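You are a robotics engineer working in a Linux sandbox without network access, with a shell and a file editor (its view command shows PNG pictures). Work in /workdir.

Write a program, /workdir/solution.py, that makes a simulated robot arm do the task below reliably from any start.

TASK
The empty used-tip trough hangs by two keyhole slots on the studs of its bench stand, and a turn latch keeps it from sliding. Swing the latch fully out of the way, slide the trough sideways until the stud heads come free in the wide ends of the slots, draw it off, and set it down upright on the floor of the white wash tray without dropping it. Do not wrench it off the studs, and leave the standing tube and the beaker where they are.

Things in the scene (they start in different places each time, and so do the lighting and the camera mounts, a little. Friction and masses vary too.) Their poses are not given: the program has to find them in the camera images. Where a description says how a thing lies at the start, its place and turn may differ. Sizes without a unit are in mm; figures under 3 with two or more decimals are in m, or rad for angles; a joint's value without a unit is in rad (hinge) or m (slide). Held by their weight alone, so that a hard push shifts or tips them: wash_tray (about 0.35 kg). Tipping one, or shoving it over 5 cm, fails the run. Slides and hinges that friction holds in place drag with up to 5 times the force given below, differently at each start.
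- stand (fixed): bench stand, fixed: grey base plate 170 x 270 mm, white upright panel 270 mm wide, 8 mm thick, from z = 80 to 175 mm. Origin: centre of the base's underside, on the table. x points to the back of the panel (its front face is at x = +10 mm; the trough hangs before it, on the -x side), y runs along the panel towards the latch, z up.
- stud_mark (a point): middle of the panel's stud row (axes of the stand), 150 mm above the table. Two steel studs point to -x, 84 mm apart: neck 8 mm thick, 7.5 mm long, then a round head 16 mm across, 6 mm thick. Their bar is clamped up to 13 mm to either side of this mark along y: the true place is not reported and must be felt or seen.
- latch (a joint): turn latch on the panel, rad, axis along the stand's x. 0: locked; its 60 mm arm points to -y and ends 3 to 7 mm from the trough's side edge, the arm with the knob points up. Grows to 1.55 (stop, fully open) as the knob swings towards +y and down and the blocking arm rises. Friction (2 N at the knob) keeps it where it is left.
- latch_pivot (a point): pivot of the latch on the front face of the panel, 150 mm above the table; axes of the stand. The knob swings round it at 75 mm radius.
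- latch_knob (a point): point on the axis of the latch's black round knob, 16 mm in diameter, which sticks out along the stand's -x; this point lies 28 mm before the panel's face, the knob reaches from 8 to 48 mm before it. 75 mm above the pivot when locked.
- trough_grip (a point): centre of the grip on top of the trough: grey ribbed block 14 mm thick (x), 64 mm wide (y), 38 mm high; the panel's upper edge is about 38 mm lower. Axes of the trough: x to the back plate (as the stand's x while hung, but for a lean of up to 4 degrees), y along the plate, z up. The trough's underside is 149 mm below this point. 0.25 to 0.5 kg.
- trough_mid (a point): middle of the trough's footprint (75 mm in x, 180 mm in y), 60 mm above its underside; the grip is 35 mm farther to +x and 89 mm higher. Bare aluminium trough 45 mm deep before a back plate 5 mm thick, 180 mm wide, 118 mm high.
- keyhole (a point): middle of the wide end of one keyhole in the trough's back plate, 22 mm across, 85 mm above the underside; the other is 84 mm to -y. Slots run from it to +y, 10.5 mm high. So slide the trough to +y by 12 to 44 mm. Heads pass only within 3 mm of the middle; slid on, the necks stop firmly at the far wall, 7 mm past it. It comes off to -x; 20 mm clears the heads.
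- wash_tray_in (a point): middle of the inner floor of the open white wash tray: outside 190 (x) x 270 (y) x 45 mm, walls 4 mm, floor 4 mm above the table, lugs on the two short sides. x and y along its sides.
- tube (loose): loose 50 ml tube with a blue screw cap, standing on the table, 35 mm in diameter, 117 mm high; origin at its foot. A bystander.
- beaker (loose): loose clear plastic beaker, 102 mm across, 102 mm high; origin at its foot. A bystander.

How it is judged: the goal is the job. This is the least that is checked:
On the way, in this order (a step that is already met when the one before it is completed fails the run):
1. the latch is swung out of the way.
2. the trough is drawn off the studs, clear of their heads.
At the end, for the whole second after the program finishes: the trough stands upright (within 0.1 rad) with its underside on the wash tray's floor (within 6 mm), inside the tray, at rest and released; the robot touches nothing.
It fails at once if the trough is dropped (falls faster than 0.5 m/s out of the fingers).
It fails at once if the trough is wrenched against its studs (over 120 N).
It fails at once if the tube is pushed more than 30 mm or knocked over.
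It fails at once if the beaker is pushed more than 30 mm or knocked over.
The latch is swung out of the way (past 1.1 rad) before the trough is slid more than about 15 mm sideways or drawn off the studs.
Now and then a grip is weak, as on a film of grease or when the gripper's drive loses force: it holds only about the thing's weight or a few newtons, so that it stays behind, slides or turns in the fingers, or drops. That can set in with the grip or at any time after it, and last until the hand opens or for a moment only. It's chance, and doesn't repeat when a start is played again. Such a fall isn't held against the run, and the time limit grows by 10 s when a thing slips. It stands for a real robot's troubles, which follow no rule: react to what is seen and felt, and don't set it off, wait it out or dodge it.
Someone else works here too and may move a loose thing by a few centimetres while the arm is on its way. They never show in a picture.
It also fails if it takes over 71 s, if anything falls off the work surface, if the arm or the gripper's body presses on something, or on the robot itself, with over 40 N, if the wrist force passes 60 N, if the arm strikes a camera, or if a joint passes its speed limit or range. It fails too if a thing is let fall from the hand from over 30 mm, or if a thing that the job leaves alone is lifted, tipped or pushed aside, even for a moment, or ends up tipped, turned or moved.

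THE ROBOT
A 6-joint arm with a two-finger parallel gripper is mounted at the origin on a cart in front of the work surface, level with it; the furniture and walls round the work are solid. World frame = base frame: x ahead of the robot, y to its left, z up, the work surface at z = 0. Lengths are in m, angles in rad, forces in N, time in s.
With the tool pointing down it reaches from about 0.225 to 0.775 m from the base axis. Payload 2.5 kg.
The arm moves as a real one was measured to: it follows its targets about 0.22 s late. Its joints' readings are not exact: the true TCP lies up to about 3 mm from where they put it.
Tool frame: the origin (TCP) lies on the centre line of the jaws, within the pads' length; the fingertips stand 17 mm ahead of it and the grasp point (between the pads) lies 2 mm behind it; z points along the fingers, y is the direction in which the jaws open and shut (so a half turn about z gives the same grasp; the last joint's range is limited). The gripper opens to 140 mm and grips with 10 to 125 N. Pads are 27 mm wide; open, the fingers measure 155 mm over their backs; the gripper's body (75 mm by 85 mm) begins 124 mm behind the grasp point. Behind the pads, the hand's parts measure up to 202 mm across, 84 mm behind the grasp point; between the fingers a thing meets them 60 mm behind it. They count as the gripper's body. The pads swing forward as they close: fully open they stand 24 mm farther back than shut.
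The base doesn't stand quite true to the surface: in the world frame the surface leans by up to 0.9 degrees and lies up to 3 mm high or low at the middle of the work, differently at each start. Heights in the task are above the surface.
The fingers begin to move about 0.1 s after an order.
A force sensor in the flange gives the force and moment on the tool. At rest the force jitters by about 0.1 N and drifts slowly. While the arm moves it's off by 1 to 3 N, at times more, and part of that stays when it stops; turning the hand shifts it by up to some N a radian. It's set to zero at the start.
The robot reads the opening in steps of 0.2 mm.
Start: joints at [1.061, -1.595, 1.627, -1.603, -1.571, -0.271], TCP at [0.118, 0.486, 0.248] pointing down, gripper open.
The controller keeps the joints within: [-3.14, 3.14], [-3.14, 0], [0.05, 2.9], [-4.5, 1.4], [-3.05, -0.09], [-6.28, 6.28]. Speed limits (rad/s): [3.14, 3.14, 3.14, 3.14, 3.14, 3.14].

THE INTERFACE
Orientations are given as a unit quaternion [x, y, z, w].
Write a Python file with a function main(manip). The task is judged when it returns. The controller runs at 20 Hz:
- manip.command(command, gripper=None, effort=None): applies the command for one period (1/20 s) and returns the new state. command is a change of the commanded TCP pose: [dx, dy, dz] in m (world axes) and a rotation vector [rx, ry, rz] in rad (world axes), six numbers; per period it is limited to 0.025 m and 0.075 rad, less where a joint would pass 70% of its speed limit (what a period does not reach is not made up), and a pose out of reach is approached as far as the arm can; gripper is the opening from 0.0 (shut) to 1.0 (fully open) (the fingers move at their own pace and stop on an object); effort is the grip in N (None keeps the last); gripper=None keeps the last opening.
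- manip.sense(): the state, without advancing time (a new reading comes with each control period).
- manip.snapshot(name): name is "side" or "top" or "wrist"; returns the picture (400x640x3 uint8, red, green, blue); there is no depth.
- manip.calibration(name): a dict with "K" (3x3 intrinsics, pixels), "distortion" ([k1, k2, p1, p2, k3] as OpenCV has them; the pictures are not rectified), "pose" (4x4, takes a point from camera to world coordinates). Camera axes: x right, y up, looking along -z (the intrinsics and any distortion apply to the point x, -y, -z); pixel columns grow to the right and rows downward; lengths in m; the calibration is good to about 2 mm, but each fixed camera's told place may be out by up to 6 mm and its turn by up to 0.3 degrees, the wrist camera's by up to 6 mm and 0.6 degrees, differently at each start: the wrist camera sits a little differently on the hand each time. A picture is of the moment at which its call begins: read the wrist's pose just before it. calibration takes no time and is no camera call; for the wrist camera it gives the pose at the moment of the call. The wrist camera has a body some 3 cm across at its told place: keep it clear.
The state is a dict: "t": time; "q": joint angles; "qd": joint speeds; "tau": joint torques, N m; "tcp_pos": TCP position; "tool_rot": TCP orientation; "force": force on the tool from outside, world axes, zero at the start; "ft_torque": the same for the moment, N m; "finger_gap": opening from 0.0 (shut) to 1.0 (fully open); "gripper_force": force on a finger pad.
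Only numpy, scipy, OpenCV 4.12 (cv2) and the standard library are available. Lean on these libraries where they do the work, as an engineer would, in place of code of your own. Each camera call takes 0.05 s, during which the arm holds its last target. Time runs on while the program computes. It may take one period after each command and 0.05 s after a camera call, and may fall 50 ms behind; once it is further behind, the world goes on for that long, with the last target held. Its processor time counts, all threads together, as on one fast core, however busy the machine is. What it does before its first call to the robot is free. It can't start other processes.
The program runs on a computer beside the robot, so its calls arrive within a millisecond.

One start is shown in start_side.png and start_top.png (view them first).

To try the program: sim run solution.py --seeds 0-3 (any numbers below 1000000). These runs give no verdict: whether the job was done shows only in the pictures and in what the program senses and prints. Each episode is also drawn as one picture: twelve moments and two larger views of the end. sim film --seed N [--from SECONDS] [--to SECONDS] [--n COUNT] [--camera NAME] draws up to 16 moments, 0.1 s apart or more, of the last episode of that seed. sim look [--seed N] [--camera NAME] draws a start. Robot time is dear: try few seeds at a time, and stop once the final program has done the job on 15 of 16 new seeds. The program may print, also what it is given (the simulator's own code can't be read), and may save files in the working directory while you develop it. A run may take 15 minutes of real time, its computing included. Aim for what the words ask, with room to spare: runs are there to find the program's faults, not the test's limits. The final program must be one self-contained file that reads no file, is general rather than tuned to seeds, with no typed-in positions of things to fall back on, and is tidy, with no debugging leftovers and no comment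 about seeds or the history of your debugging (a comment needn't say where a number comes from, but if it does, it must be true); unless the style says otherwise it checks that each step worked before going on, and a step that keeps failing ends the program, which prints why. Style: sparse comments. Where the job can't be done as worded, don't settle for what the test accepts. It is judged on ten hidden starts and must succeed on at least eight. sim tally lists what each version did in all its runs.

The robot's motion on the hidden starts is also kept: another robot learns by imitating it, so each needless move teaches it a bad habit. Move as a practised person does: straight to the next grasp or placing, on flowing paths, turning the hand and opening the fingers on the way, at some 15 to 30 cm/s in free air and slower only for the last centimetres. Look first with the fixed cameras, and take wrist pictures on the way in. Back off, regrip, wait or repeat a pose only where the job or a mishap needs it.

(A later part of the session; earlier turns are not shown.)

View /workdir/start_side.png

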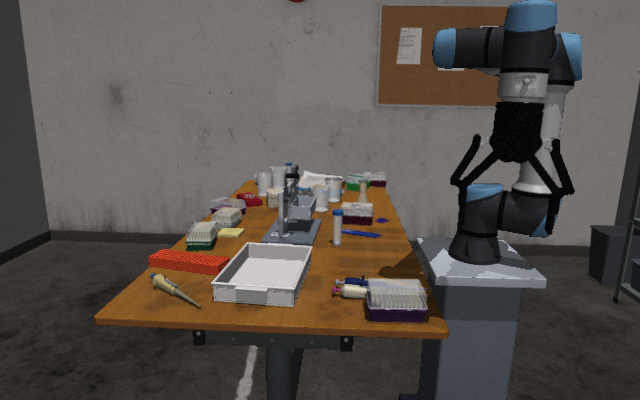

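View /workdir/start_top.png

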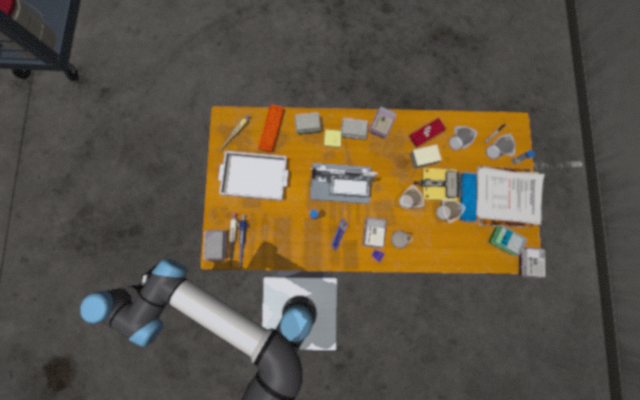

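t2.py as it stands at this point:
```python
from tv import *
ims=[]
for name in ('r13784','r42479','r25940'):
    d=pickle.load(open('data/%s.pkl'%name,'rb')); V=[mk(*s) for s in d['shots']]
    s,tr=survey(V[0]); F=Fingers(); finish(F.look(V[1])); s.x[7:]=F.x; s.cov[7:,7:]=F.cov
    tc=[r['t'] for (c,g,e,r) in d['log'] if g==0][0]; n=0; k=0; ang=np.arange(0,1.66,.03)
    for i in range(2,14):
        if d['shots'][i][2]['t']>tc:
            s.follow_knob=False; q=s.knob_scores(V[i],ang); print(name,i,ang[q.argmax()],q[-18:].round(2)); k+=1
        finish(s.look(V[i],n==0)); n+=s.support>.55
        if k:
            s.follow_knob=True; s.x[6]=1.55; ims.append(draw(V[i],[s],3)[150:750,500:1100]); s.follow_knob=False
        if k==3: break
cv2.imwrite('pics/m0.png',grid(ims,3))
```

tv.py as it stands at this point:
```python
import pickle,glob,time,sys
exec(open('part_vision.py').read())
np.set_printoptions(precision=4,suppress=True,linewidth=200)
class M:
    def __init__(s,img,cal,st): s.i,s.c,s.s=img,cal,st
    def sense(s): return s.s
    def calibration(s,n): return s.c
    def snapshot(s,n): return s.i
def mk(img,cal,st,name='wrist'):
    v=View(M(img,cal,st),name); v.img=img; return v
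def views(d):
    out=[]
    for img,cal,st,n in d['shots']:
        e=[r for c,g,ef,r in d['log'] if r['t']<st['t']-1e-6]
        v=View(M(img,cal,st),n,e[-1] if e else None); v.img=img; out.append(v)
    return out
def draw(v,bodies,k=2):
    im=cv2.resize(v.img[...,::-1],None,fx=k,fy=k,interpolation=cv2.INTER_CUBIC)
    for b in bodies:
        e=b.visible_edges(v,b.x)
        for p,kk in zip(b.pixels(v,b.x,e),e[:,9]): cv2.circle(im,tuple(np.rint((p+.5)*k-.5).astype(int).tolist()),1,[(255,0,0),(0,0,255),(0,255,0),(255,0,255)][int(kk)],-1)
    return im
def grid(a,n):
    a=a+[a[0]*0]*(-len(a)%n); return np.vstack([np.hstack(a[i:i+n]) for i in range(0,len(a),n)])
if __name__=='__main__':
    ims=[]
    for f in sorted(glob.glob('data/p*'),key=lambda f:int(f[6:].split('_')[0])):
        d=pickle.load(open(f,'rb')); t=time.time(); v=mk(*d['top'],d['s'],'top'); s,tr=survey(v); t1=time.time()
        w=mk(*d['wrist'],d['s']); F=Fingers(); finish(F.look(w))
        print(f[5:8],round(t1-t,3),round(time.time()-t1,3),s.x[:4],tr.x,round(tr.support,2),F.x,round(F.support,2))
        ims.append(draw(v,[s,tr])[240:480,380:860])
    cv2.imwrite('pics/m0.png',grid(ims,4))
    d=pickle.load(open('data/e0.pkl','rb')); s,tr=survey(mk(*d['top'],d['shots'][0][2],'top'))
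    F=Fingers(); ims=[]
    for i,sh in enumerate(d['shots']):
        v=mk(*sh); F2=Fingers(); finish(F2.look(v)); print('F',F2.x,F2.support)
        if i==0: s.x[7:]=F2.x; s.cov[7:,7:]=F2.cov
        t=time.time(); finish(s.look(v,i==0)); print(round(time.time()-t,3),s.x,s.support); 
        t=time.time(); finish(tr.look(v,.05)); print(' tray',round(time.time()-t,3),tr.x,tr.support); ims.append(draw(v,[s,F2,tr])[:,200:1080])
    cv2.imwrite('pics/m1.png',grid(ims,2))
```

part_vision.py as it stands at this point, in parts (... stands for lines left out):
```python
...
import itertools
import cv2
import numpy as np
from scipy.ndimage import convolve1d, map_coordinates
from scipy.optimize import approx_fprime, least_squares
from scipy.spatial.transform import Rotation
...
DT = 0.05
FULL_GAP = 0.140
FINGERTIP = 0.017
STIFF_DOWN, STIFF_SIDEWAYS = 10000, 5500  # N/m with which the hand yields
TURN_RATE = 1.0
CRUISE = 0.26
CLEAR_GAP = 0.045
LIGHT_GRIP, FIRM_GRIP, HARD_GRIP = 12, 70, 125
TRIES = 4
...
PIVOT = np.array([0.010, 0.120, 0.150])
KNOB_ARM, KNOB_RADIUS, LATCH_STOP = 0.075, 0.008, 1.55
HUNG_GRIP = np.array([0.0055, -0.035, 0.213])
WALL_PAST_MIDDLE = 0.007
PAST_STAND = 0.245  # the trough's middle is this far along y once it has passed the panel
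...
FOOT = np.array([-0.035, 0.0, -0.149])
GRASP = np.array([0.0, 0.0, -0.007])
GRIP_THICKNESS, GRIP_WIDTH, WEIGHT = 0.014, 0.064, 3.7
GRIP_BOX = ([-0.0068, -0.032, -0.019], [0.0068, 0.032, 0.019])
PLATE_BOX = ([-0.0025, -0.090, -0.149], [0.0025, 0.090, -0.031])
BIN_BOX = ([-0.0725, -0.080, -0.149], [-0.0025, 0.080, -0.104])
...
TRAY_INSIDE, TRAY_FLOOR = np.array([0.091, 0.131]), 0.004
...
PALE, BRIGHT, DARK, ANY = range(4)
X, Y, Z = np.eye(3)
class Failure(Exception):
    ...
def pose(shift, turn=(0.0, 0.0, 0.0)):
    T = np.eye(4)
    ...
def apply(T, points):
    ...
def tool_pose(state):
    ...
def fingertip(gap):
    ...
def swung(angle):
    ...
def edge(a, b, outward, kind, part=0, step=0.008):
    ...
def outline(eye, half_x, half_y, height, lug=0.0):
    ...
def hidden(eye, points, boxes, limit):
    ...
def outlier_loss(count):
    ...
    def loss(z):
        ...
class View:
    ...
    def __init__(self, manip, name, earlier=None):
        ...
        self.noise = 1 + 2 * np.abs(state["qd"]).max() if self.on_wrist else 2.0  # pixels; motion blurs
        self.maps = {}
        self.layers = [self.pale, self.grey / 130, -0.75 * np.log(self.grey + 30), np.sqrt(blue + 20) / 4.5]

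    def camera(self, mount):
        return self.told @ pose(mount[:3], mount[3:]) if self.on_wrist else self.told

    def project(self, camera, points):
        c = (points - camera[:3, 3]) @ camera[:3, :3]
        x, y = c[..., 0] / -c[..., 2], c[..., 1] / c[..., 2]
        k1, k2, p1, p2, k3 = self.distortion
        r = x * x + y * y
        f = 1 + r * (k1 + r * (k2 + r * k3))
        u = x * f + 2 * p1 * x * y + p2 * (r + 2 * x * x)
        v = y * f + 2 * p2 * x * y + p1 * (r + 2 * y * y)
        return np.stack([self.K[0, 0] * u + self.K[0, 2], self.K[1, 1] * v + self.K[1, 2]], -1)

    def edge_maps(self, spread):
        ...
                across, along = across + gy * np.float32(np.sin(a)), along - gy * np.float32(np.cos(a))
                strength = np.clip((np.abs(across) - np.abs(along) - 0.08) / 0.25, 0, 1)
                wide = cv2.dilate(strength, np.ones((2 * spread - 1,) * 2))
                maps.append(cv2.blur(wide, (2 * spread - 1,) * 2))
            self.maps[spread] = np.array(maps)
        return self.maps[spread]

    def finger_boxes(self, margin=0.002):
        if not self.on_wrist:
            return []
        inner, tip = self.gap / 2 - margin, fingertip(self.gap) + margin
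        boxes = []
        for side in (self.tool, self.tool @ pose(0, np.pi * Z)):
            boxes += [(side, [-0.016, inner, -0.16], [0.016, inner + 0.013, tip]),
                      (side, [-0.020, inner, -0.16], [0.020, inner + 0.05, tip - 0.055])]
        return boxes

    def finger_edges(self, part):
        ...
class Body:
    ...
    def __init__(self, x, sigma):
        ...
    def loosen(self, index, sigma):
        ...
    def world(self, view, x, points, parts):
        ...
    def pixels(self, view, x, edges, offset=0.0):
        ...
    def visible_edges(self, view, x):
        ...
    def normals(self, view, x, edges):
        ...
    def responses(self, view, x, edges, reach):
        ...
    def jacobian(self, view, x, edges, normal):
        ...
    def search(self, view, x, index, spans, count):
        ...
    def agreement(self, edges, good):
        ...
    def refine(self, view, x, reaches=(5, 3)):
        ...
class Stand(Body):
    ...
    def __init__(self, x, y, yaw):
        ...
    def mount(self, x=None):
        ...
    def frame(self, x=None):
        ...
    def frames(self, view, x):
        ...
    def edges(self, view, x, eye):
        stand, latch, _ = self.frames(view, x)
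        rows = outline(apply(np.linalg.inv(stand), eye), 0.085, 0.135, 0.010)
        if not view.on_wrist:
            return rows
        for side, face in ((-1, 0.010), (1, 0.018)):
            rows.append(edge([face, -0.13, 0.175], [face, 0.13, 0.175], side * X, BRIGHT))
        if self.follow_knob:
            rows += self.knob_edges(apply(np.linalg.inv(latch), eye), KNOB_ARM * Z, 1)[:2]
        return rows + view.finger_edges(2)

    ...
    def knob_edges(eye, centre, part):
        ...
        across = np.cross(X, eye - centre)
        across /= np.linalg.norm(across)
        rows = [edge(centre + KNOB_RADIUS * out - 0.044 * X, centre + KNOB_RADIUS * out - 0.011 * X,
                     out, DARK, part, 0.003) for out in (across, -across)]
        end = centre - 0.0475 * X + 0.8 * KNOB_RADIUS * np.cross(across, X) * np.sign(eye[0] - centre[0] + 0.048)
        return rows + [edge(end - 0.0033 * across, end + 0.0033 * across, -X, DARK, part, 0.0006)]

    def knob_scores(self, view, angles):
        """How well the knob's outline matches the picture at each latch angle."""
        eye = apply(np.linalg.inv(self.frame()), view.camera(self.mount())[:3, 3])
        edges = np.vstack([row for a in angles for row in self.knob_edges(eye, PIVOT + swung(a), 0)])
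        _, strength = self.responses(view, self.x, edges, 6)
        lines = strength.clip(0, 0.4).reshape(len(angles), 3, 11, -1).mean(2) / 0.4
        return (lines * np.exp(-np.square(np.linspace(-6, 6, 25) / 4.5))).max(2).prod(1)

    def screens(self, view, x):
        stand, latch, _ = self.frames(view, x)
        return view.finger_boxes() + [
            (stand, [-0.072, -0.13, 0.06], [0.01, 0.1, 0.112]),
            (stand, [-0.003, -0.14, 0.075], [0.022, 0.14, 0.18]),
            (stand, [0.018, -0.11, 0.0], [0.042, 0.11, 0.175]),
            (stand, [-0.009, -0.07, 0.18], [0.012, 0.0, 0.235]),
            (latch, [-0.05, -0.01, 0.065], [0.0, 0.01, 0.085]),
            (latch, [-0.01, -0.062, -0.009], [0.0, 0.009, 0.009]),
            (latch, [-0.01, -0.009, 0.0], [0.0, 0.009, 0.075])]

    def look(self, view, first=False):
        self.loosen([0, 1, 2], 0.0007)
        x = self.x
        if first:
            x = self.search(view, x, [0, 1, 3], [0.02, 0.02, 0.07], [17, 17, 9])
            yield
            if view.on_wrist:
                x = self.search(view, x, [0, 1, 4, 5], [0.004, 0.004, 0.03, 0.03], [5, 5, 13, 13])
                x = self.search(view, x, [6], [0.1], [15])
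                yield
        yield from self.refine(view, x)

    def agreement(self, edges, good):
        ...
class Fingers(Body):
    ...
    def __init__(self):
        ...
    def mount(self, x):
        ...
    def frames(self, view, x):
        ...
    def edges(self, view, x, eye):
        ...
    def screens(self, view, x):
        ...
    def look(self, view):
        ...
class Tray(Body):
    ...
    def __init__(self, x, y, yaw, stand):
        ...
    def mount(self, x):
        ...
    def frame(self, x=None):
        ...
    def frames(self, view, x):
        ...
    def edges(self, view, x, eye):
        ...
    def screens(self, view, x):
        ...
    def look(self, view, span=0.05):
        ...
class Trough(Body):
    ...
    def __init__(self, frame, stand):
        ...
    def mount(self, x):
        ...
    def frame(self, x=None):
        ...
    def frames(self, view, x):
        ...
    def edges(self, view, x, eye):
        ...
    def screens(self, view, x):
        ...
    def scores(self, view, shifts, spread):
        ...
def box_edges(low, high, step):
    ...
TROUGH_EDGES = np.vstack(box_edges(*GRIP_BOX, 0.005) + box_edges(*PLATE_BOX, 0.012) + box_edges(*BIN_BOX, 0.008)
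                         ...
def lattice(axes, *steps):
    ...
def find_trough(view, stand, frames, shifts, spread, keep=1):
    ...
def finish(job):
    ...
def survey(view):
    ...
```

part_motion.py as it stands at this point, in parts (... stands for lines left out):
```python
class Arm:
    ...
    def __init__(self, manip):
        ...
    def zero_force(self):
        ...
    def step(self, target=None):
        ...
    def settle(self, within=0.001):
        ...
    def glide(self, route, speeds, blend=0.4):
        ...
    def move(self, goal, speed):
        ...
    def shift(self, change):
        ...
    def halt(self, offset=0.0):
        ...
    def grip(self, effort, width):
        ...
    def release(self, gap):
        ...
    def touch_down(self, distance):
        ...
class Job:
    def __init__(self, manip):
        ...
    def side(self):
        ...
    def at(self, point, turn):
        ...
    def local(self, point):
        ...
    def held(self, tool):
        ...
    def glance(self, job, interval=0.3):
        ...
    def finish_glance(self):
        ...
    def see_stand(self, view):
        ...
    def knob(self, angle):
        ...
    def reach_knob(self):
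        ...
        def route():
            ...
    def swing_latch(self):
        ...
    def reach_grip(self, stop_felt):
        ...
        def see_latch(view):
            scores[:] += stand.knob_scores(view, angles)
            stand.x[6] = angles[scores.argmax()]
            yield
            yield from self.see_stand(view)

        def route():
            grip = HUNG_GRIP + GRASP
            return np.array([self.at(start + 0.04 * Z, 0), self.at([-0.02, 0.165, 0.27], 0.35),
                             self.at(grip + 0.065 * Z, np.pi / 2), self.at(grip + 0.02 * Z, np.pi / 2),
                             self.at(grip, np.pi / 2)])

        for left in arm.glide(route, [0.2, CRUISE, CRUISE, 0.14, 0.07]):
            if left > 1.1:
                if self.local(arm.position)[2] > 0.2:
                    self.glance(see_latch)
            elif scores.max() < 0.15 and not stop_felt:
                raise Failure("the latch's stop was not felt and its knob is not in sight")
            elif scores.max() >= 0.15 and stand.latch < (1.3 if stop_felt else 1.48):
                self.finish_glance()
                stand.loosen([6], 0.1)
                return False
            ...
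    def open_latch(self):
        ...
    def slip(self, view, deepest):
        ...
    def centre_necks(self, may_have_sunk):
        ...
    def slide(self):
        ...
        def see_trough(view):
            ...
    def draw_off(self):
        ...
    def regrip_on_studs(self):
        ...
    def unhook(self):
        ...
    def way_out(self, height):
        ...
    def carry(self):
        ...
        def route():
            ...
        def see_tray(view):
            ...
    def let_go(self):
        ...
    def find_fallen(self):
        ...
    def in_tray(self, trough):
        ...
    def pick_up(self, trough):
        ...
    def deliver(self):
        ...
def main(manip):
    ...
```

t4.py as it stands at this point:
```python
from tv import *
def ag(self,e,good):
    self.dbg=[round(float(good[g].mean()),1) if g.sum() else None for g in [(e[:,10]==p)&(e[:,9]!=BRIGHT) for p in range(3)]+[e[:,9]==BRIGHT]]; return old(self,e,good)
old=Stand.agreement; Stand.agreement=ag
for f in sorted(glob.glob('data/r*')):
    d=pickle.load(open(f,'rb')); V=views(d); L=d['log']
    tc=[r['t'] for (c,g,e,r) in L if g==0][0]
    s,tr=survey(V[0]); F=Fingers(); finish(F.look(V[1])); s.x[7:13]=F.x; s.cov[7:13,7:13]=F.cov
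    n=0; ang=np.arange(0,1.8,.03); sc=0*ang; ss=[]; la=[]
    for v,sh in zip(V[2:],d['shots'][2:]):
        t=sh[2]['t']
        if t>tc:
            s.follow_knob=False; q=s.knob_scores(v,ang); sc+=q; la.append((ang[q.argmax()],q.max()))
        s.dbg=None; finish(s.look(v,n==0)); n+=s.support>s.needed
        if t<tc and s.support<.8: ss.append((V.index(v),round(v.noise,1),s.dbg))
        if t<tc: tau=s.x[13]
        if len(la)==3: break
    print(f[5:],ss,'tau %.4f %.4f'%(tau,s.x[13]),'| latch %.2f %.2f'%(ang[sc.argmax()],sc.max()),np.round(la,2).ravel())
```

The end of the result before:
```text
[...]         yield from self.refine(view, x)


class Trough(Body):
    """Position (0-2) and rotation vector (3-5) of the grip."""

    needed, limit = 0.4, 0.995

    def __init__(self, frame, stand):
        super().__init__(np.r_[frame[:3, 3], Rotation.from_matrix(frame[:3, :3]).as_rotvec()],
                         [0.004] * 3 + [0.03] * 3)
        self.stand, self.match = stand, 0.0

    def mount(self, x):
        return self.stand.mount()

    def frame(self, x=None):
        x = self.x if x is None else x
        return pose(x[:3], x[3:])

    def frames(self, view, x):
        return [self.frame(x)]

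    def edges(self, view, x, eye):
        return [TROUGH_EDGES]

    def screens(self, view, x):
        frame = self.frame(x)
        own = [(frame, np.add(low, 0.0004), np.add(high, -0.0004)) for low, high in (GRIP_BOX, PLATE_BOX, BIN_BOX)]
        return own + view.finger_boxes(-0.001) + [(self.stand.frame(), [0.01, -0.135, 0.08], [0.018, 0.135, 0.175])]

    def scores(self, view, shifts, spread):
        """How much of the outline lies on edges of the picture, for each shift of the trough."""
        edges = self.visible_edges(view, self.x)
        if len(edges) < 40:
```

```bash
cd /workdir; cat > t2.py <<'E'
from tv import *
ims=[]
for name in ('r14959','r25940'):
    d=pickle.load(open('data/%s.pkl'%name,'rb')); V=views(d)
    s,tr=survey(V[0]); F=Fingers(); finish(F.look(V[1])); s.x[7:13]=F.x; s.cov[7:13,7:13]=F.cov; n=0
    for i in range(2,5):
        finish(s.look(V[i],n==0)); n+=s.support>.55; print(s.x,s.support); ims.append(draw(V[i],[s])[:500,400:1040])
cv2.imwrite('pics/m0.png',grid(ims,3))
E
python3 t2.py
```

View /workdir/pics/m0.png

```text
[ 0.5376 -0.176   0.0005  0.1557  0.0012 -0.006   0.001  -0.0016  0.0036 -0.0016 -0.002   0.0021  0.0005  0.0053] 0.8823529411764706
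[ 0.5376 -0.176   0.0005  0.1557  0.0012 -0.006   0.001  -0.0016  0.0036 -0.0016 -0.002   0.0021  0.0005  0.0053] 0.0
[ 0.5367 -0.1754  0.0037  0.1527  0.0035 -0.0028  0.0413 -0.0015  0.0042 -0.0017 -0.0044  0.0025  0.0006  0.0056] 1.0
[ 0.6262 -0.1794  0.     -0.0545  0.      0.      0.     -0.0003  0.0045 -0.0028  0.0019 -0.0002  0.0016  0.005 ] 0.0
[ 0.6307 -0.1728  0.0024 -0.0517 -0.0063  0.001   0.0899  0.0009  0.0045 -0.003   0.0017  0.0048  0.0014  0.0051] 0.9411764705882353
[ 0.631  -0.1738  0.0031 -0.0538 -0.0076  0.0023  0.0851  0.001   0.0045 -0.003   0.0014  0.0055  0.0015  0.0005] 1.0
```

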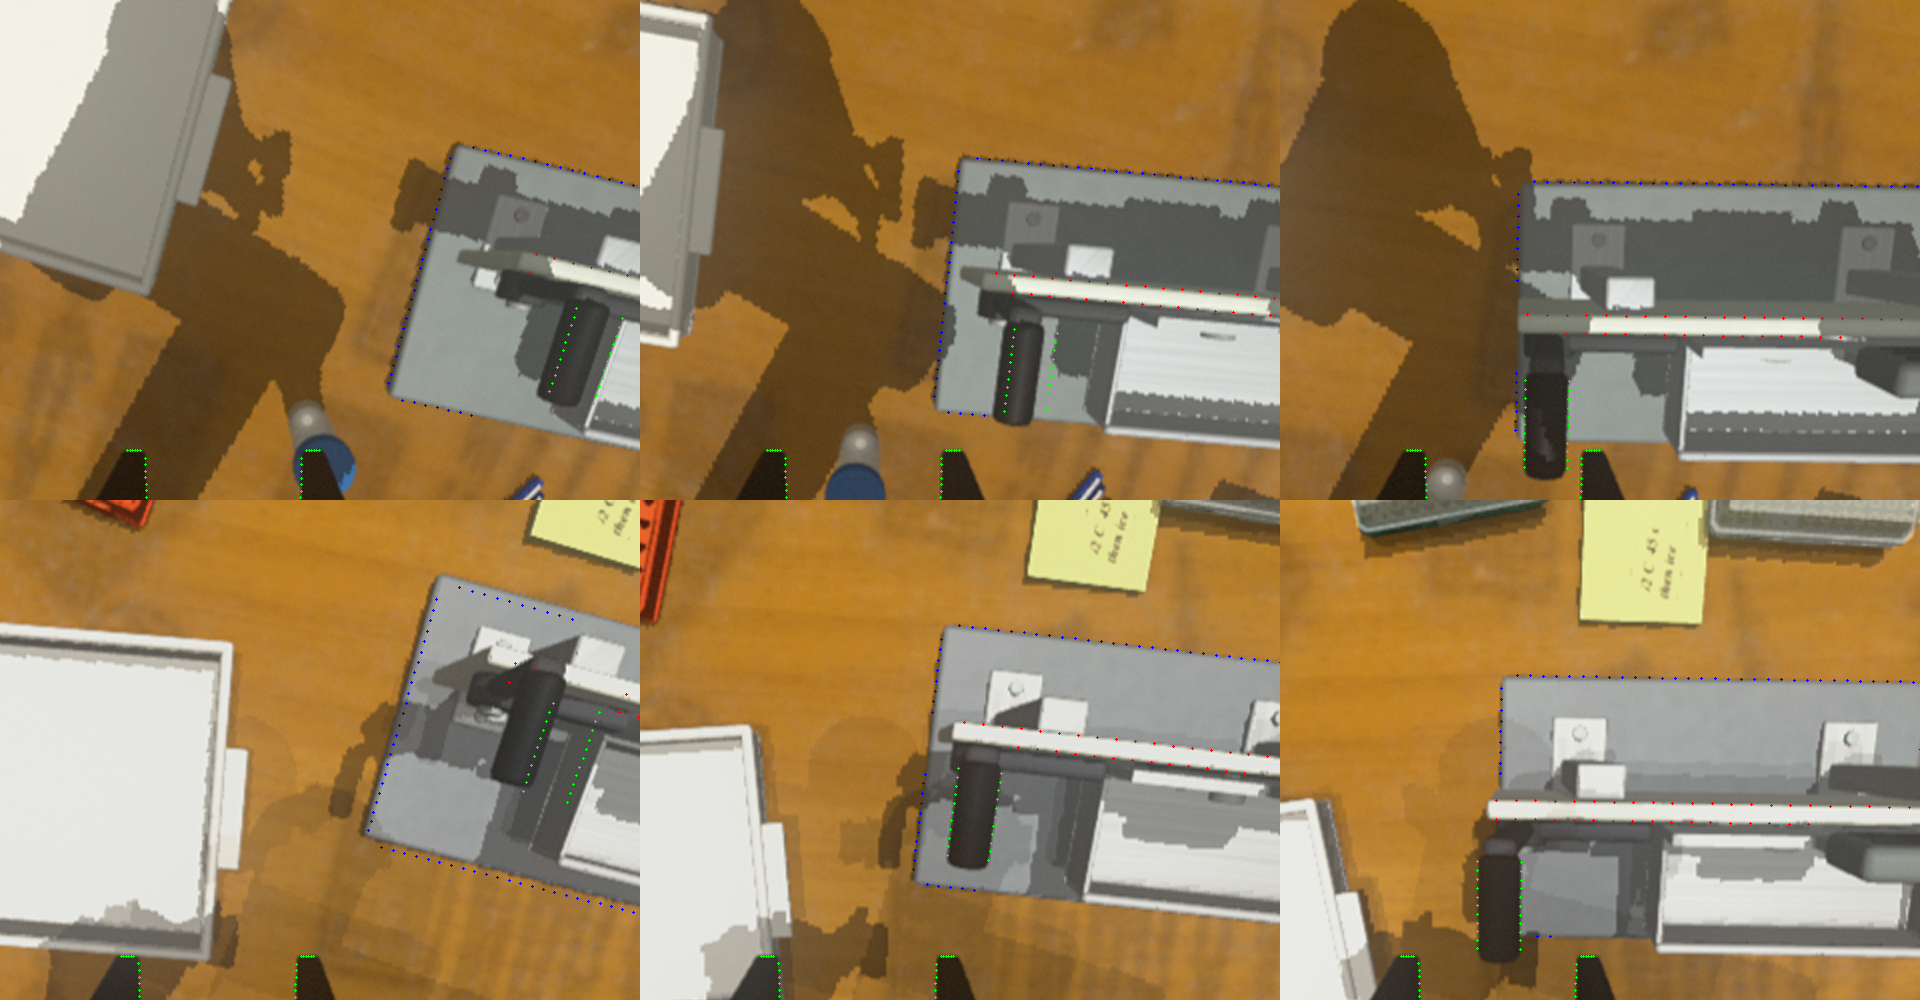

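```bash
cd /workdir; python3 - <<'E'
s=open('part_vision.py').read()
s=s.replace('''    def knob_scores(self, view, angles):''','''    def knob_scores(self, view, x, angles):''')
s=s.replace('''        eye = apply(np.linalg.inv(self.frame()), view.camera(self.mount())[:3, 3])''','''        eye = apply(np.linalg.inv(self.frame(x)), view.camera(self.mount(x))[:3, 3])''').replace("self.responses(view, self.x, edges, 6)","self.responses(view, x, edges, 6)")
s=s.replace('''                x = self.search(view, x, [6], [0.1], [15])
                yield
        yield from''','''                yield
        if view.on_wrist and self.follow_knob:
            self.loosen([6], 0.05)
            angles = x[6] + np.linspace(-0.15, 0.15, 25)
            x = np.r_[x[:6], angles[self.knob_scores(view, x, angles).argmax()], x[7:]]
        yield from''')
s=s.replace('''    def project(self, camera, points):
''','''    def project(self, camera, points):
        """Like cv2.projectPoints, without the Jacobians that make it slow on large pose searches."""
''')
s=s.replace("    def finger_boxes","    def finger_boxes")
s=s.replace('''        stand, latch, _ = self.frames(view, x)
        return view.finger_boxes() + [''','''        """Boxes round the fingers, bin, panel, posts, grip, knob and latch arms."""
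        stand, latch, _ = self.frames(view, x)
        return view.finger_boxes() + [''')
open('part_vision.py','w').write(s)
s=open('part_motion.py').read().replace("stand.knob_scores(view, angles)","stand.knob_scores(view, stand.x, angles)").replace("                stand.loosen([6], 0.1)\n","")
open('part_motion.py','w').write(s)
s=open('t4.py').read().replace("knob_scores(v,ang)","knob_scores(v,s.x,ang)").replace("if t<tc and s.support<.8: ss.append((V.index(v),round(v.noise,1),s.dbg))","if t<tc: ss.append('%s/%.2f'%(s.dbg and s.dbg[1],s.x[6]))");open('t4.py','w').write(s)
E
OMP_NUM_THREADS=1 python3 t4.py | cut -c1-110
```

```text
r13784.pkl ['0.4/0.07', '0.8/0.05', '1.0/0.04'] tau 0.0100 0.0139 | latch 1.56 0.49 [1.56 0.15 1.56 0.23 1.56 
r14959.pkl ['0.8/0.06', '1.0/0.05', '1.0/0.04'] tau 0.0012 0.0005 | latch 1.53 0.76 [1.62 0.26 1.53 0.27 1.53 
r18023.pkl ['1.0/0.05', '1.0/0.04', '1.0/0.03'] tau 0.0058 0.0007 | latch 1.56 2.30 [1.65 0.78 1.53 0.95 1.53 
r21616.pkl ['1.0/0.05', '1.0/0.05', '1.0/0.04', '1.0/0.04'] tau 0.0039 0.0015 | latch 1.53 1.17 [1.59 0.3  1.5
r2543.pkl ['1.0/0.03', '1.0/0.03', '1.0/0.02'] tau 0.0033 0.0014 | latch 1.59 2.33 [1.62 0.63 1.56 0.86 1.59 0
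r25940.pkl ['0.5/0.12', '1.0/0.11', '0.9/0.10'] tau 0.0013 0.0007 | latch 1.53 0.93 [1.56 0.18 1.53 0.14 1.53 
r31181.pkl ['0.9/0.06', '0.7/0.05', '1.0/0.04', '1.0/0.03'] tau 0.0024 0.0002 | latch 1.56 1.81 [1.59 0.6  1.5
r39996.pkl ['1.0/0.06', '1.0/0.05', '1.0/0.04'] tau 0.0009 -0.0005 | latch 1.56 2.40 [1.56 0.87 1.53 0.63 1.5 
r41404.pkl ['0.9/0.09', '1.0/0.08', '1.0/0.07'] tau -0.0010 -0.0003 | latch 1.56 2.86 [1.56 0.97 1.53 0.99 1.5
r41844.pkl ['0.4/0.08', '0.4/0.08', '1.0/0.08', '1.0/0.07'] tau 0.0049 0.0047 | latch 1.53 2.25 [1.59 0.75 1.5
r42479.pkl ['0.4/-0.00', '0.5/0.00', '1.0/0.02', '1.0/0.02', '1.0/0.02', '1.0/0.02', '1.0/0.02'] tau 0.0126 0.
r42508.pkl ['0.4/0.12', '0.4/0.07', '1.0/0.07'] tau 0.0042 0.0094 | latch 1.59 1.98 [1.56 0.82 1.59 0.66 1.62 
r48133.pkl ['1.0/0.08', '1.0/0.07', '1.0/0.06', '1.0/0.06'] tau 0.0027 0.0007 | latch 1.53 1.57 [1.62 0.28 1.5
r48741.pkl ['0.8/0.03', '1.0/0.02', '1.0/0.01'] tau 0.0014 0.0004 | latch 1.56 2.34 [1.59 0.79 1.53 0.66 1.53 
r53128.pkl ['0.9/0.07', '1.0/0.06', '1.0/0.05'] tau 0.0004 0.0003 | latch 1.53 2.72 [1.56 0.83 1.5  0.97 1.53 
r57418.pkl ['0.9/-0.02', '1.0/-0.03', '1.0/-0.03', '1.0/-0.03'] tau 0.0030 0.0006 | latch 1.53 1.67 [1.59 0.41
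r610.pkl ['0.6/0.05', '1.0/0.04', '1.0/0.03', '1.0/0.03'] tau 0.0000 -0.0004 | latch 1.56 2.06 [1.59 0.9  1.53
r63176.pkl ['1.0/0.04', '1.0/0.03', '1.0/0.02', '1.0/0.02'] tau 0.0033 0.0021 | latch 1.59 2.13 [1.59 0.66 1.5
r67318.pkl ['1.0/0.07', '1.0/0.06', '1.0/0.04'] tau 0.0018 0.0012 | latch 1.53 2.87 [1.56 0.93 1.53 1.   1.53 
r75204.pkl ['0.8/0.03', '1.0/0.03', '1.0/0.03', '1.0/0.02'] tau 0.0045 0.0047 | latch 1.53 2.16 [1.56 0.66 1.5
r76228.pkl ['0.9/-0.01', '1.0/-0.02', '1.0/-0.03'] tau 0.0035 0.0011 | latch 1.56 2.47 [1.59 0.69 1.5  0.89 1.
r78720.pkl ['0.4/-0.01', '0.0/-0.01', '0.8/0.02'] tau 0.0088 0.0094 | latch 1.11 1.45 [1.11 0.65 1.11 0.73 1.1
r79351.pkl ['1.0/-0.02', '1.0/-0.02', '1.0/-0.03'] tau 0.0067 0.0065 | latch 1.56 1.95 [1.59 0.6  1.53 0.8  1.
r81763.pkl ['0.8/0.04', '0.9/0.04', '1.0/0.03', '1.0/0.02'] tau 0.0025 0.0013 | latch 1.56 1.35 [1.59 0.52 1.5
r82699.pkl ['0.8/0.06', '0.9/0.05', '1.0/0.03', '1.0/0.03'] tau 0.0044 0.0047 | latch 1.53 2.88 [1.56 0.99 1.5
r86765.pkl ['1.0/0.09', '1.0/0.08', '1.0/0.08'] tau 0.0017 0.0002 | latch 1.59 1.97 [1.65 0.82 1.53 0.75 1.56 
r8841.pkl ['0.9/0.06', '1.0/0.04', '1.0/0.03'] tau 0.0011 0.0004 | latch 1.56 2.79 [1.59 0.99 1.53 0.98 1.53 0
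r94383.pkl ['1.0/0.05', '1.0/0.04', '1.0/0.03'] tau 0.0044 0.0011 | latch 1.53 1.67 [1.59 0.34 1.53 0.58 1.53 
r95270.pkl ['1.0/0.02', '1.0/0.02', '1.0/0.00'] tau 0.0027 0.0009 | latch 1.59 1.92 [1.59 0.64 1.56 0.49 1.5
```

```bash
cd /workdir; cat part_vision.py part_motion.py > solution.py; python3 -m pyflakes solution.py; sim run solution.py --seeds 100-107; sim run solution.py --seeds 108-115
```

```text
seed 100: ran (20.06 s, 0.06 s of it while the program computed)
  peaks (forces smoothed over 0.04 s; joint_speed as a share of its limit): {'wrist_N': 19.5, 'joint_speed': 0.44}
  printed:
    The trough stands in the wash tray.
seed 101: ran (19.92 s, 0.07 s of it while the program computed)
  peaks (forces smoothed over 0.04 s; joint_speed as a share of its limit): {'wrist_N': 22.27, 'joint_speed': 0.43}
  printed:
    The trough stands in the wash tray.
seed 102: ran (19.92 s, 0.07 s of it while the program computed)
  peaks (forces smoothed over 0.04 s; joint_speed as a share of its limit): {'wrist_N': 20.18, 'joint_speed': 0.45}; upsets: ['wash_tray was moved 26 mm at 13.9 s']
  printed:
    The trough stands in the wash tray.
seed 103: ran (19.81 s, 0.06 s of it while the program computed)
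  peaks (forces smoothed over 0.04 s; joint_speed as a share of its limit): {'wrist_N': 28.48, 'joint_speed': 0.42}; upsets: ['wash_tray was moved 18 mm at 5.0 s']
  printed:
    The trough stands in the wash tray.
seed 104: ran (19.8 s)
  peaks (forces smoothed over 0.04 s; joint_speed as a share of its limit): {'wrist_N': 19.03, 'joint_speed': 0.44}
  printed:
    The trough slipped or caught; taking a new grip.
    The trough stands in the wash tray.
seed 105: ran (18.85 s)
  peaks (forces smoothed over 0.04 s; joint_speed as a share of its limit): {'wrist_N': 21.9, 'joint_speed': 0.46}; upsets: ['wash_tray was moved 29 mm at 14.7 s']
  printed:
    The trough stands in the wash tray.
seed 106: ran (20.25 s)
  peaks (forces smoothed over 0.04 s; joint_speed as a share of its limit): {'wrist_N': 24.95, 'joint_speed': 0.43}
  printed:
    The trough stands in the wash tray.
seed 107: ran (18.0 s)
  peaks (forces smoothed over 0.04 s; joint_speed as a share of its limit): {'wrist_N': 21.14, 'joint_speed': 0.44}
  printed:
    The trough stands in the wash tray.
seed 100 drawn, picture: /workdir/pics/film_60_100.png
seed 101 drawn, picture: /workdir/pics/film_60_101.png
seed 102 drawn, picture: /workdir/pics/film_60_102.png
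seed 103 drawn, picture: /workdir/pics/film_60_103.png
seed 104 drawn, picture: /workdir/pics/film_60_104.png
seed 105 drawn, picture: /workdir/pics/film_60_105.png
seed 106 drawn, picture: /workdir/pics/film_60_106.png
seed 107 drawn, picture: /workdir/pics/film_60_107.png
8 run
seed 108: ran (17.87 s, 0.07 s of it while the program computed)
  peaks (forces smoothed over 0.04 s; joint_speed as a share of its limit): {'wrist_N': 20.57, 'joint_speed': 0.45}; upsets: ['wash_tray was moved 27 mm at 13.5 s']
  printed:
    The trough stands in the wash tray.
seed 109: ran (20.26 s, 0.06 s of it while the program computed)
  peaks (forces smoothed over 0.04 s; joint_speed as a share of its limit): {'wrist_N': 25.37, 'joint_speed': 0.45}
  printed:
    The trough stands in the wash tray.
seed 110: ran (19.42 s, 0.07 s of it while the program computed)
  peaks (forces smoothed over 0.04 s; joint_speed as a share of its limit): {'wrist_N': 25.73, 'joint_speed': 0.43}
  printed:
    The trough stands in the wash tray.
seed 111: ran (18.4 s, 0.05 s of it while the program computed)
  peaks (forces smoothed over 0.04 s; joint_speed as a share of its limit): {'wrist_N': 24.96, 'joint_speed': 0.46}
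  printed:
    The trough stands in the wash tray.
seed 112: ran (18.95 s)
  peaks (forces smoothed over 0.04 s; joint_speed as a share of its limit): {'wrist_N': 21.26, 'joint_speed': 0.45}
  printed:
    The trough stands in the wash tray.
seed 113: ran (19.0 s)
  peaks (forces smoothed over 0.04 s; joint_speed as a share of its limit): {'wrist_N': 21.66, 'joint_speed': 0.44}
  printed:
    The trough stands in the wash tray.
seed 114: ran (20.01 s, 0.06 s of it while the program computed)
  peaks (forces smoothed over 0.04 s; joint_speed as a share of its limit): {'wrist_N': 23.16, 'joint_speed': 0.41}
  printed:
    The trough stands in the wash tray.
seed 115: ran (20.82 s, 0.07 s of it while the program computed)
  peaks (forces smoothed over 0.04 s; joint_speed as a share of its limit): {'wrist_N': 26.68, 'joint_speed': 0.41}
  printed:
    The trough stands in the wash tray.
seed 108 drawn, picture: /workdir/pics/film_68_108.png
seed 109 drawn, picture: /workdir/pics/film_68_109.png
seed 110 drawn, picture: /workdir/pics/film_68_110.png
seed 111 drawn, picture: /workdir/pics/film_68_111.png
seed 112 drawn, picture: /workdir/pics/film_68_112.png
seed 113 drawn, picture: /workdir/pics/film_68_113.png
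seed 114 drawn, picture: /workdir/pics/film_68_114.png
seed 115 drawn, picture: /workdir/pics/film_68_115.png
8 run
```

```bash
cd /workdir; python3 - <<'E'
import cv2,glob,numpy as np
fs=sorted(glob.glob('pics/film_6[08]_1??.png'))
a=[cv2.resize(cv2.imread(f)[675:,:600],None,fx=.8,fy=.8,interpolation=cv2.INTER_AREA) for f in fs]
cv2.imwrite('pics/m0.png',np.vstack([np.hstack(a[i:i+4]) for i in range(0,16,4)]))
a=[cv2.resize(cv2.imread(f)[675:,600:][90:330,150:470],None,fx=1.5,fy=1.5) for f in fs]
cv2.imwrite('pics/m1.png',np.vstack([np.hstack(a[i:i+4]) for i in range(0,16,4)]))
E
sim tally | tail -30; grep -n "print\|#" solution.py; wc -l solution.py
```

View /workdir/pics/m0.png

View /workdir/pics/m1.png

```text
version 1, probe.py: 2 runs, on seeds 0-1; peak wrist force 0 N, highest fall 0 mm, largest shift of a thing to be left alone 0 mm
version 2, probe.py: 14 runs, on seeds 2-15; peak wrist force 0 N, highest fall 0 mm, largest shift of a thing to be left alone 0 mm
version 3, explore.py: 1 runs, on seeds 2; peak wrist force 1 N, highest fall 0 mm, largest shift of a thing to be left alone 0 mm
version 4, dev.py: 1 runs, on seeds 2; peak wrist force 53 N, highest fall 0 mm, largest shift of a thing to be left alone 0 mm
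version 5, dev.py: 6 runs, on seeds 0-5; peak wrist force 35 N, highest fall 0 mm, largest shift of a thing to be left alone 0 mm
version 6, dev.py: 8 runs, on seeds 6-13; peak wrist force 60 N, highest fall 0 mm, largest shift of a thing to be left alone 0 mm
version 7, dev.py: 12 runs, on seeds 6,14-24; peak wrist force 35 N, highest fall 0 mm, largest shift of a thing to be left alone 0 mm
version 8, dev1.py: 3 runs, on seeds 25-27; peak wrist force 25 N, highest fall 11 mm, largest shift of a thing to be left alone 0 mm
version 9, dev2.py: 2 runs, on seeds 25,28; peak wrist force 56 N, highest fall 4 mm, largest shift of a thing to be left alone 0 mm
version 10, dev2.py: 3 runs, on seeds 25,27-28; peak wrist force 26 N, highest fall 5 mm, largest shift of a thing to be left alone 0 mm
version 11, solution.py as it stands: 16 runs, on seeds 100-115; peak wrist force 28 N, highest fall 0 mm, largest shift of a thing to be left alone 0 mm
15:STIFF_DOWN, STIFF_SIDEWAYS = 10000, 5500  # N/m with which the hand yields
22:# In the stand's frame.
27:PAST_STAND = 0.245  # the trough's middle is this far along y once it has passed the panel
29:# In the trough's frame, whose origin is the centre of the grip.
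37:# In the tray's frame.
40:# Kinds of edge: a pale thing on the wood, a bright or a dark thing on anything, or any contrast.
135:        self.noise = 1 + 2 * np.abs(state["qd"]).max() if self.on_wrist else 2.0  # pixels; motion blurs
189:    needed = 0.55  # share of the visible outline that must match
190:    limit = 0.95  # a screen hides an edge if it begins within this share of the way to it
654:        self.hold, self.hold_turn = GRASP.copy(), np.pi / 2  # the hand in the trough's frame
716:        points = [self.knob(a) - 0.3 * KNOB_RADIUS * (a - start) * Z for a in angles]  # it rolls up the pads
771:            print("The latch is not fully open; taking the knob again.")
856:            print("The trough slipped or caught; taking a new grip.")
874:        height = self.hold[2] - FOOT[2] + (0.185 if self.side > 0 else 0.145)  # over the knob, or the tube
882:            if self.side > 0:  # the open latch's knob may overhang the tray
898:                gentle, arm.effort = 0.045, HARD_GRIP  # it may hang lower now
979:                print("The trough met something; lifting it for another try.")
981:            print("The trough is not where it should be; looking for it.")
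995:        print("The trough stands in the wash tray.")
997:        print("Stopped:", reason)
997 solution.py
```

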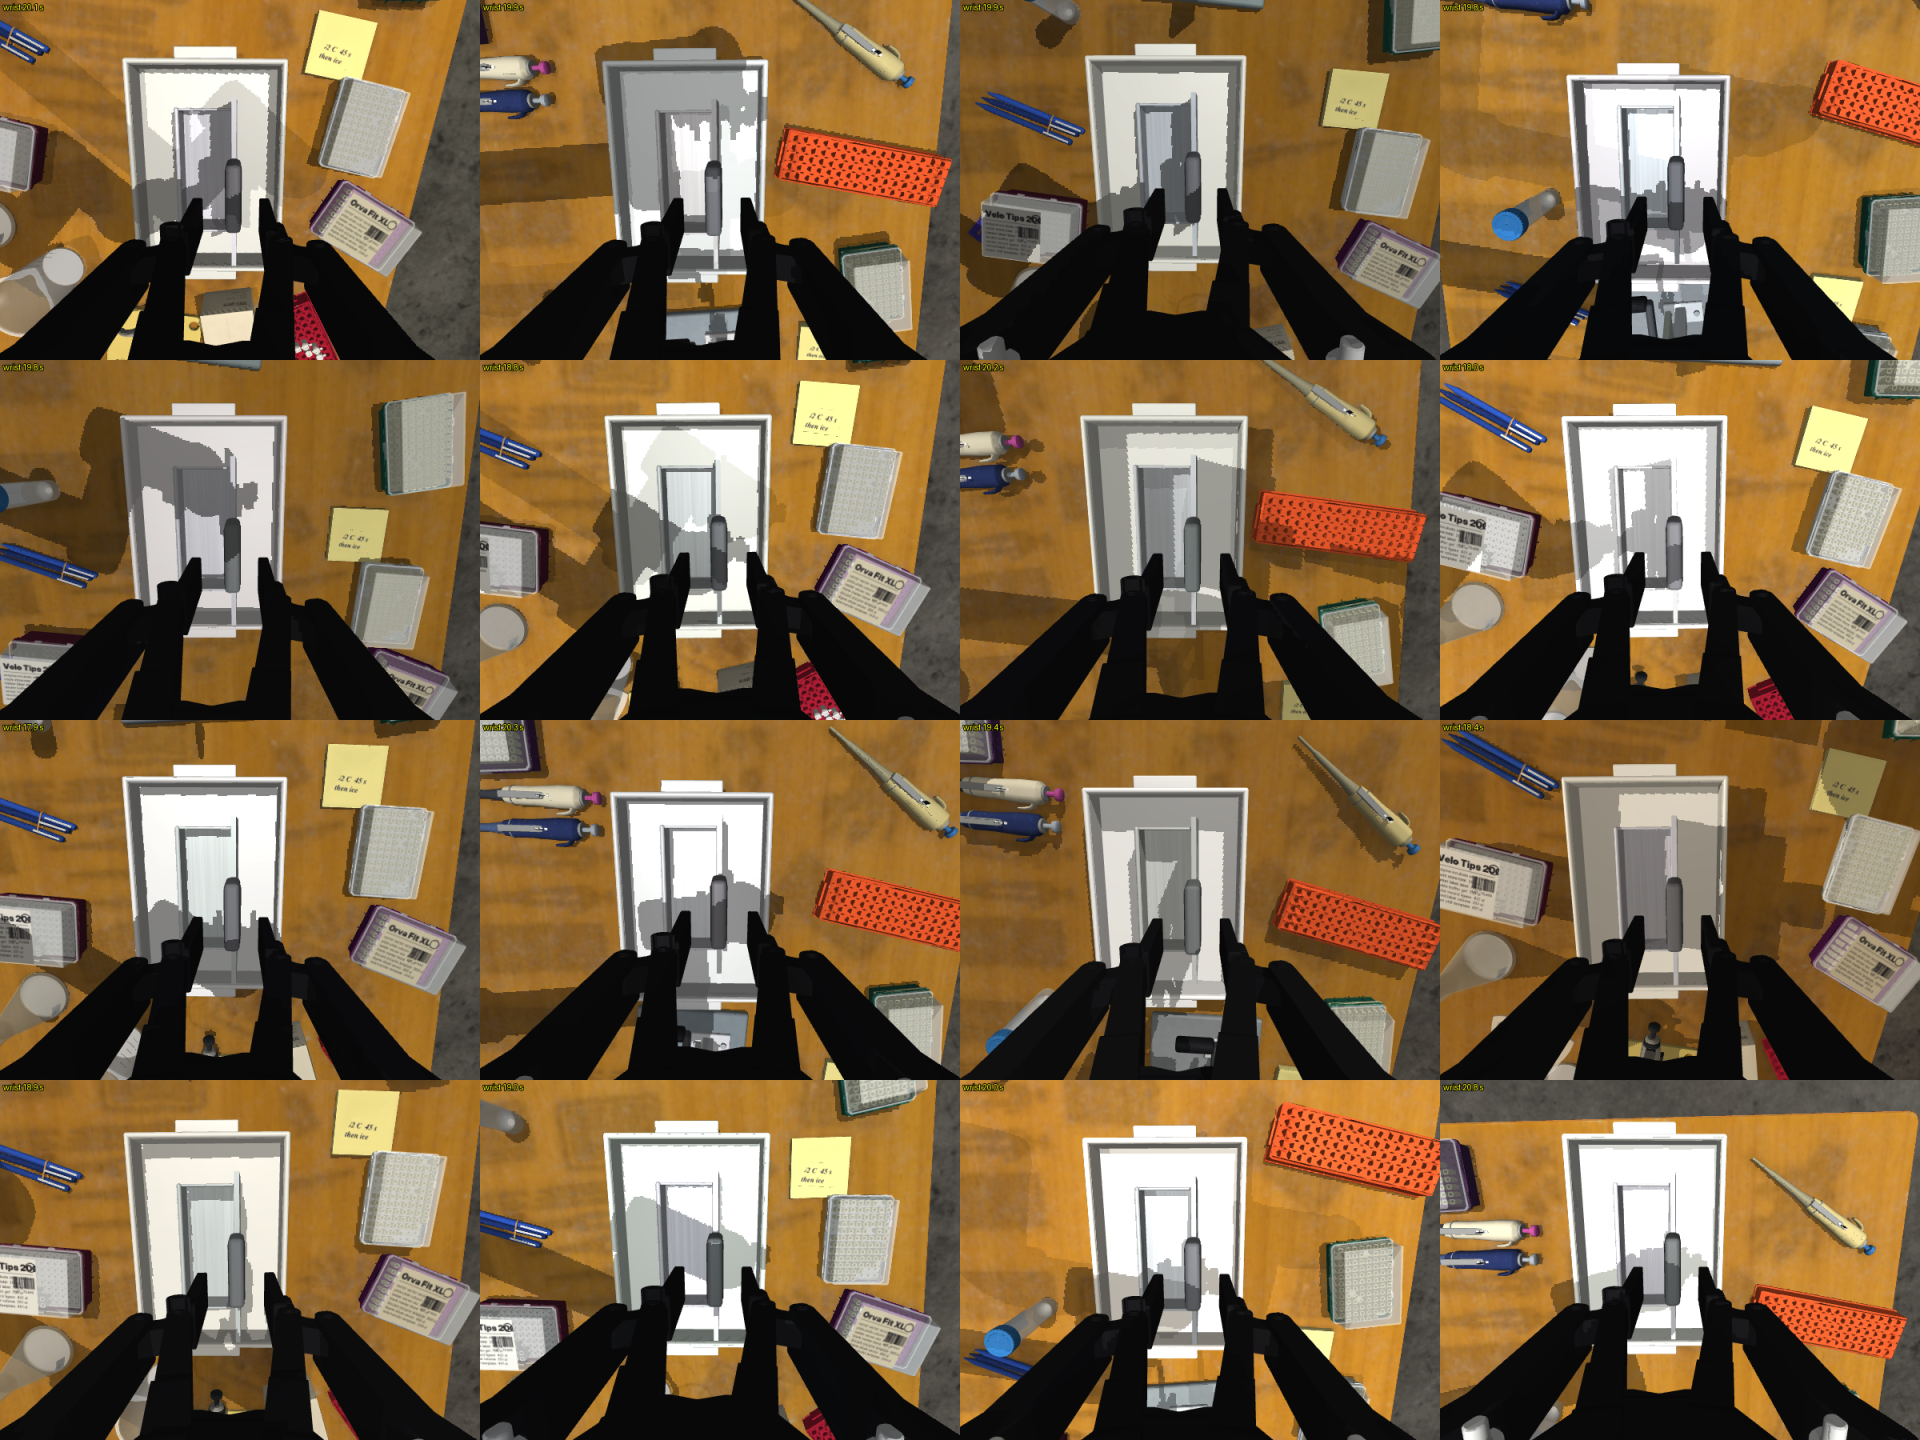

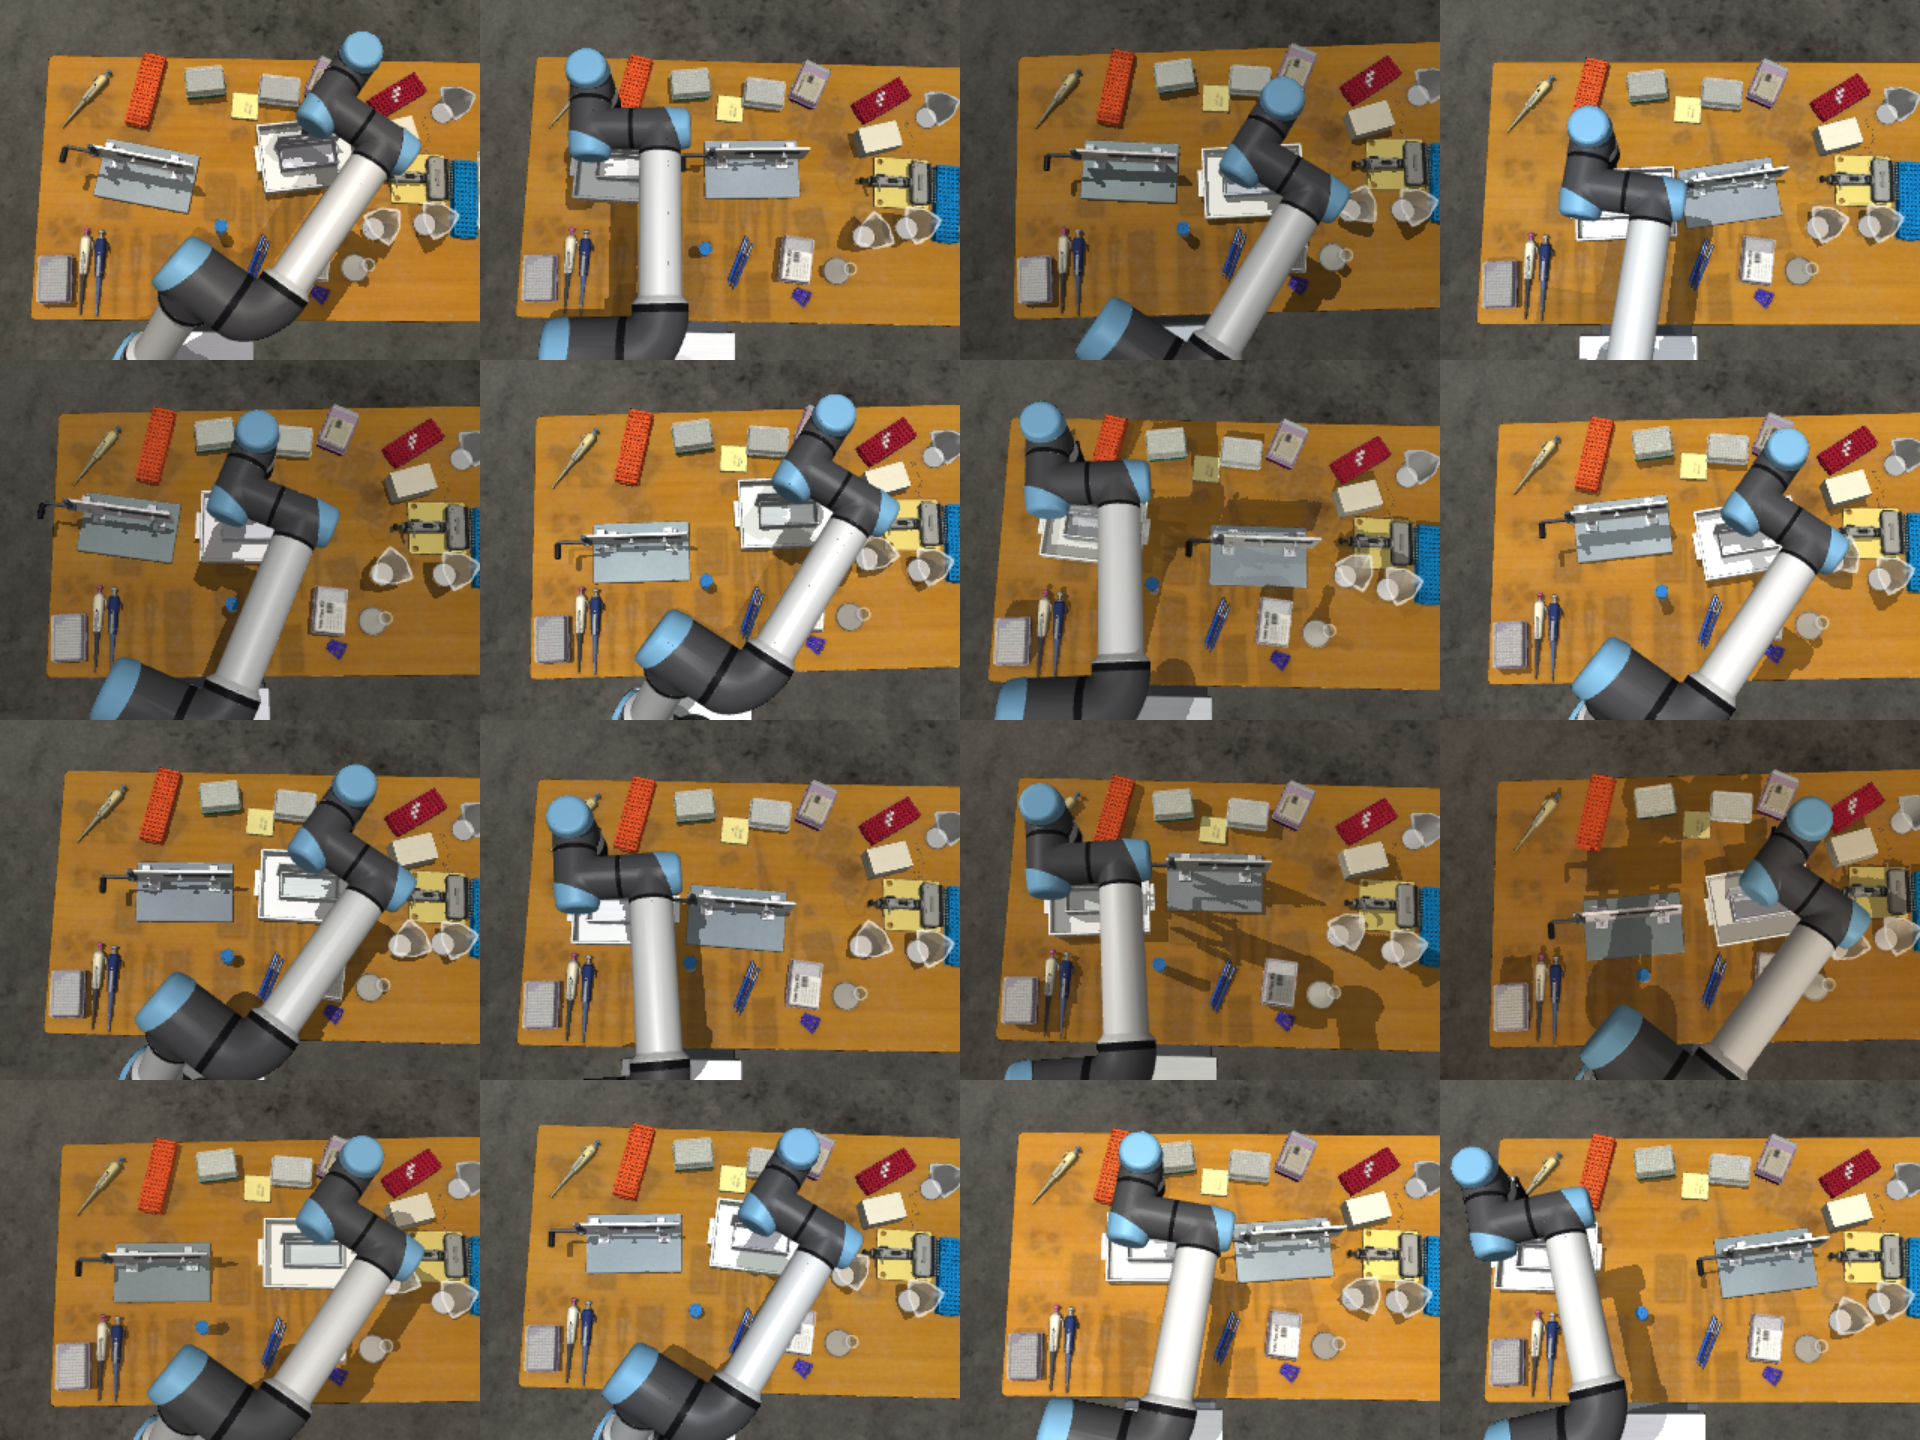

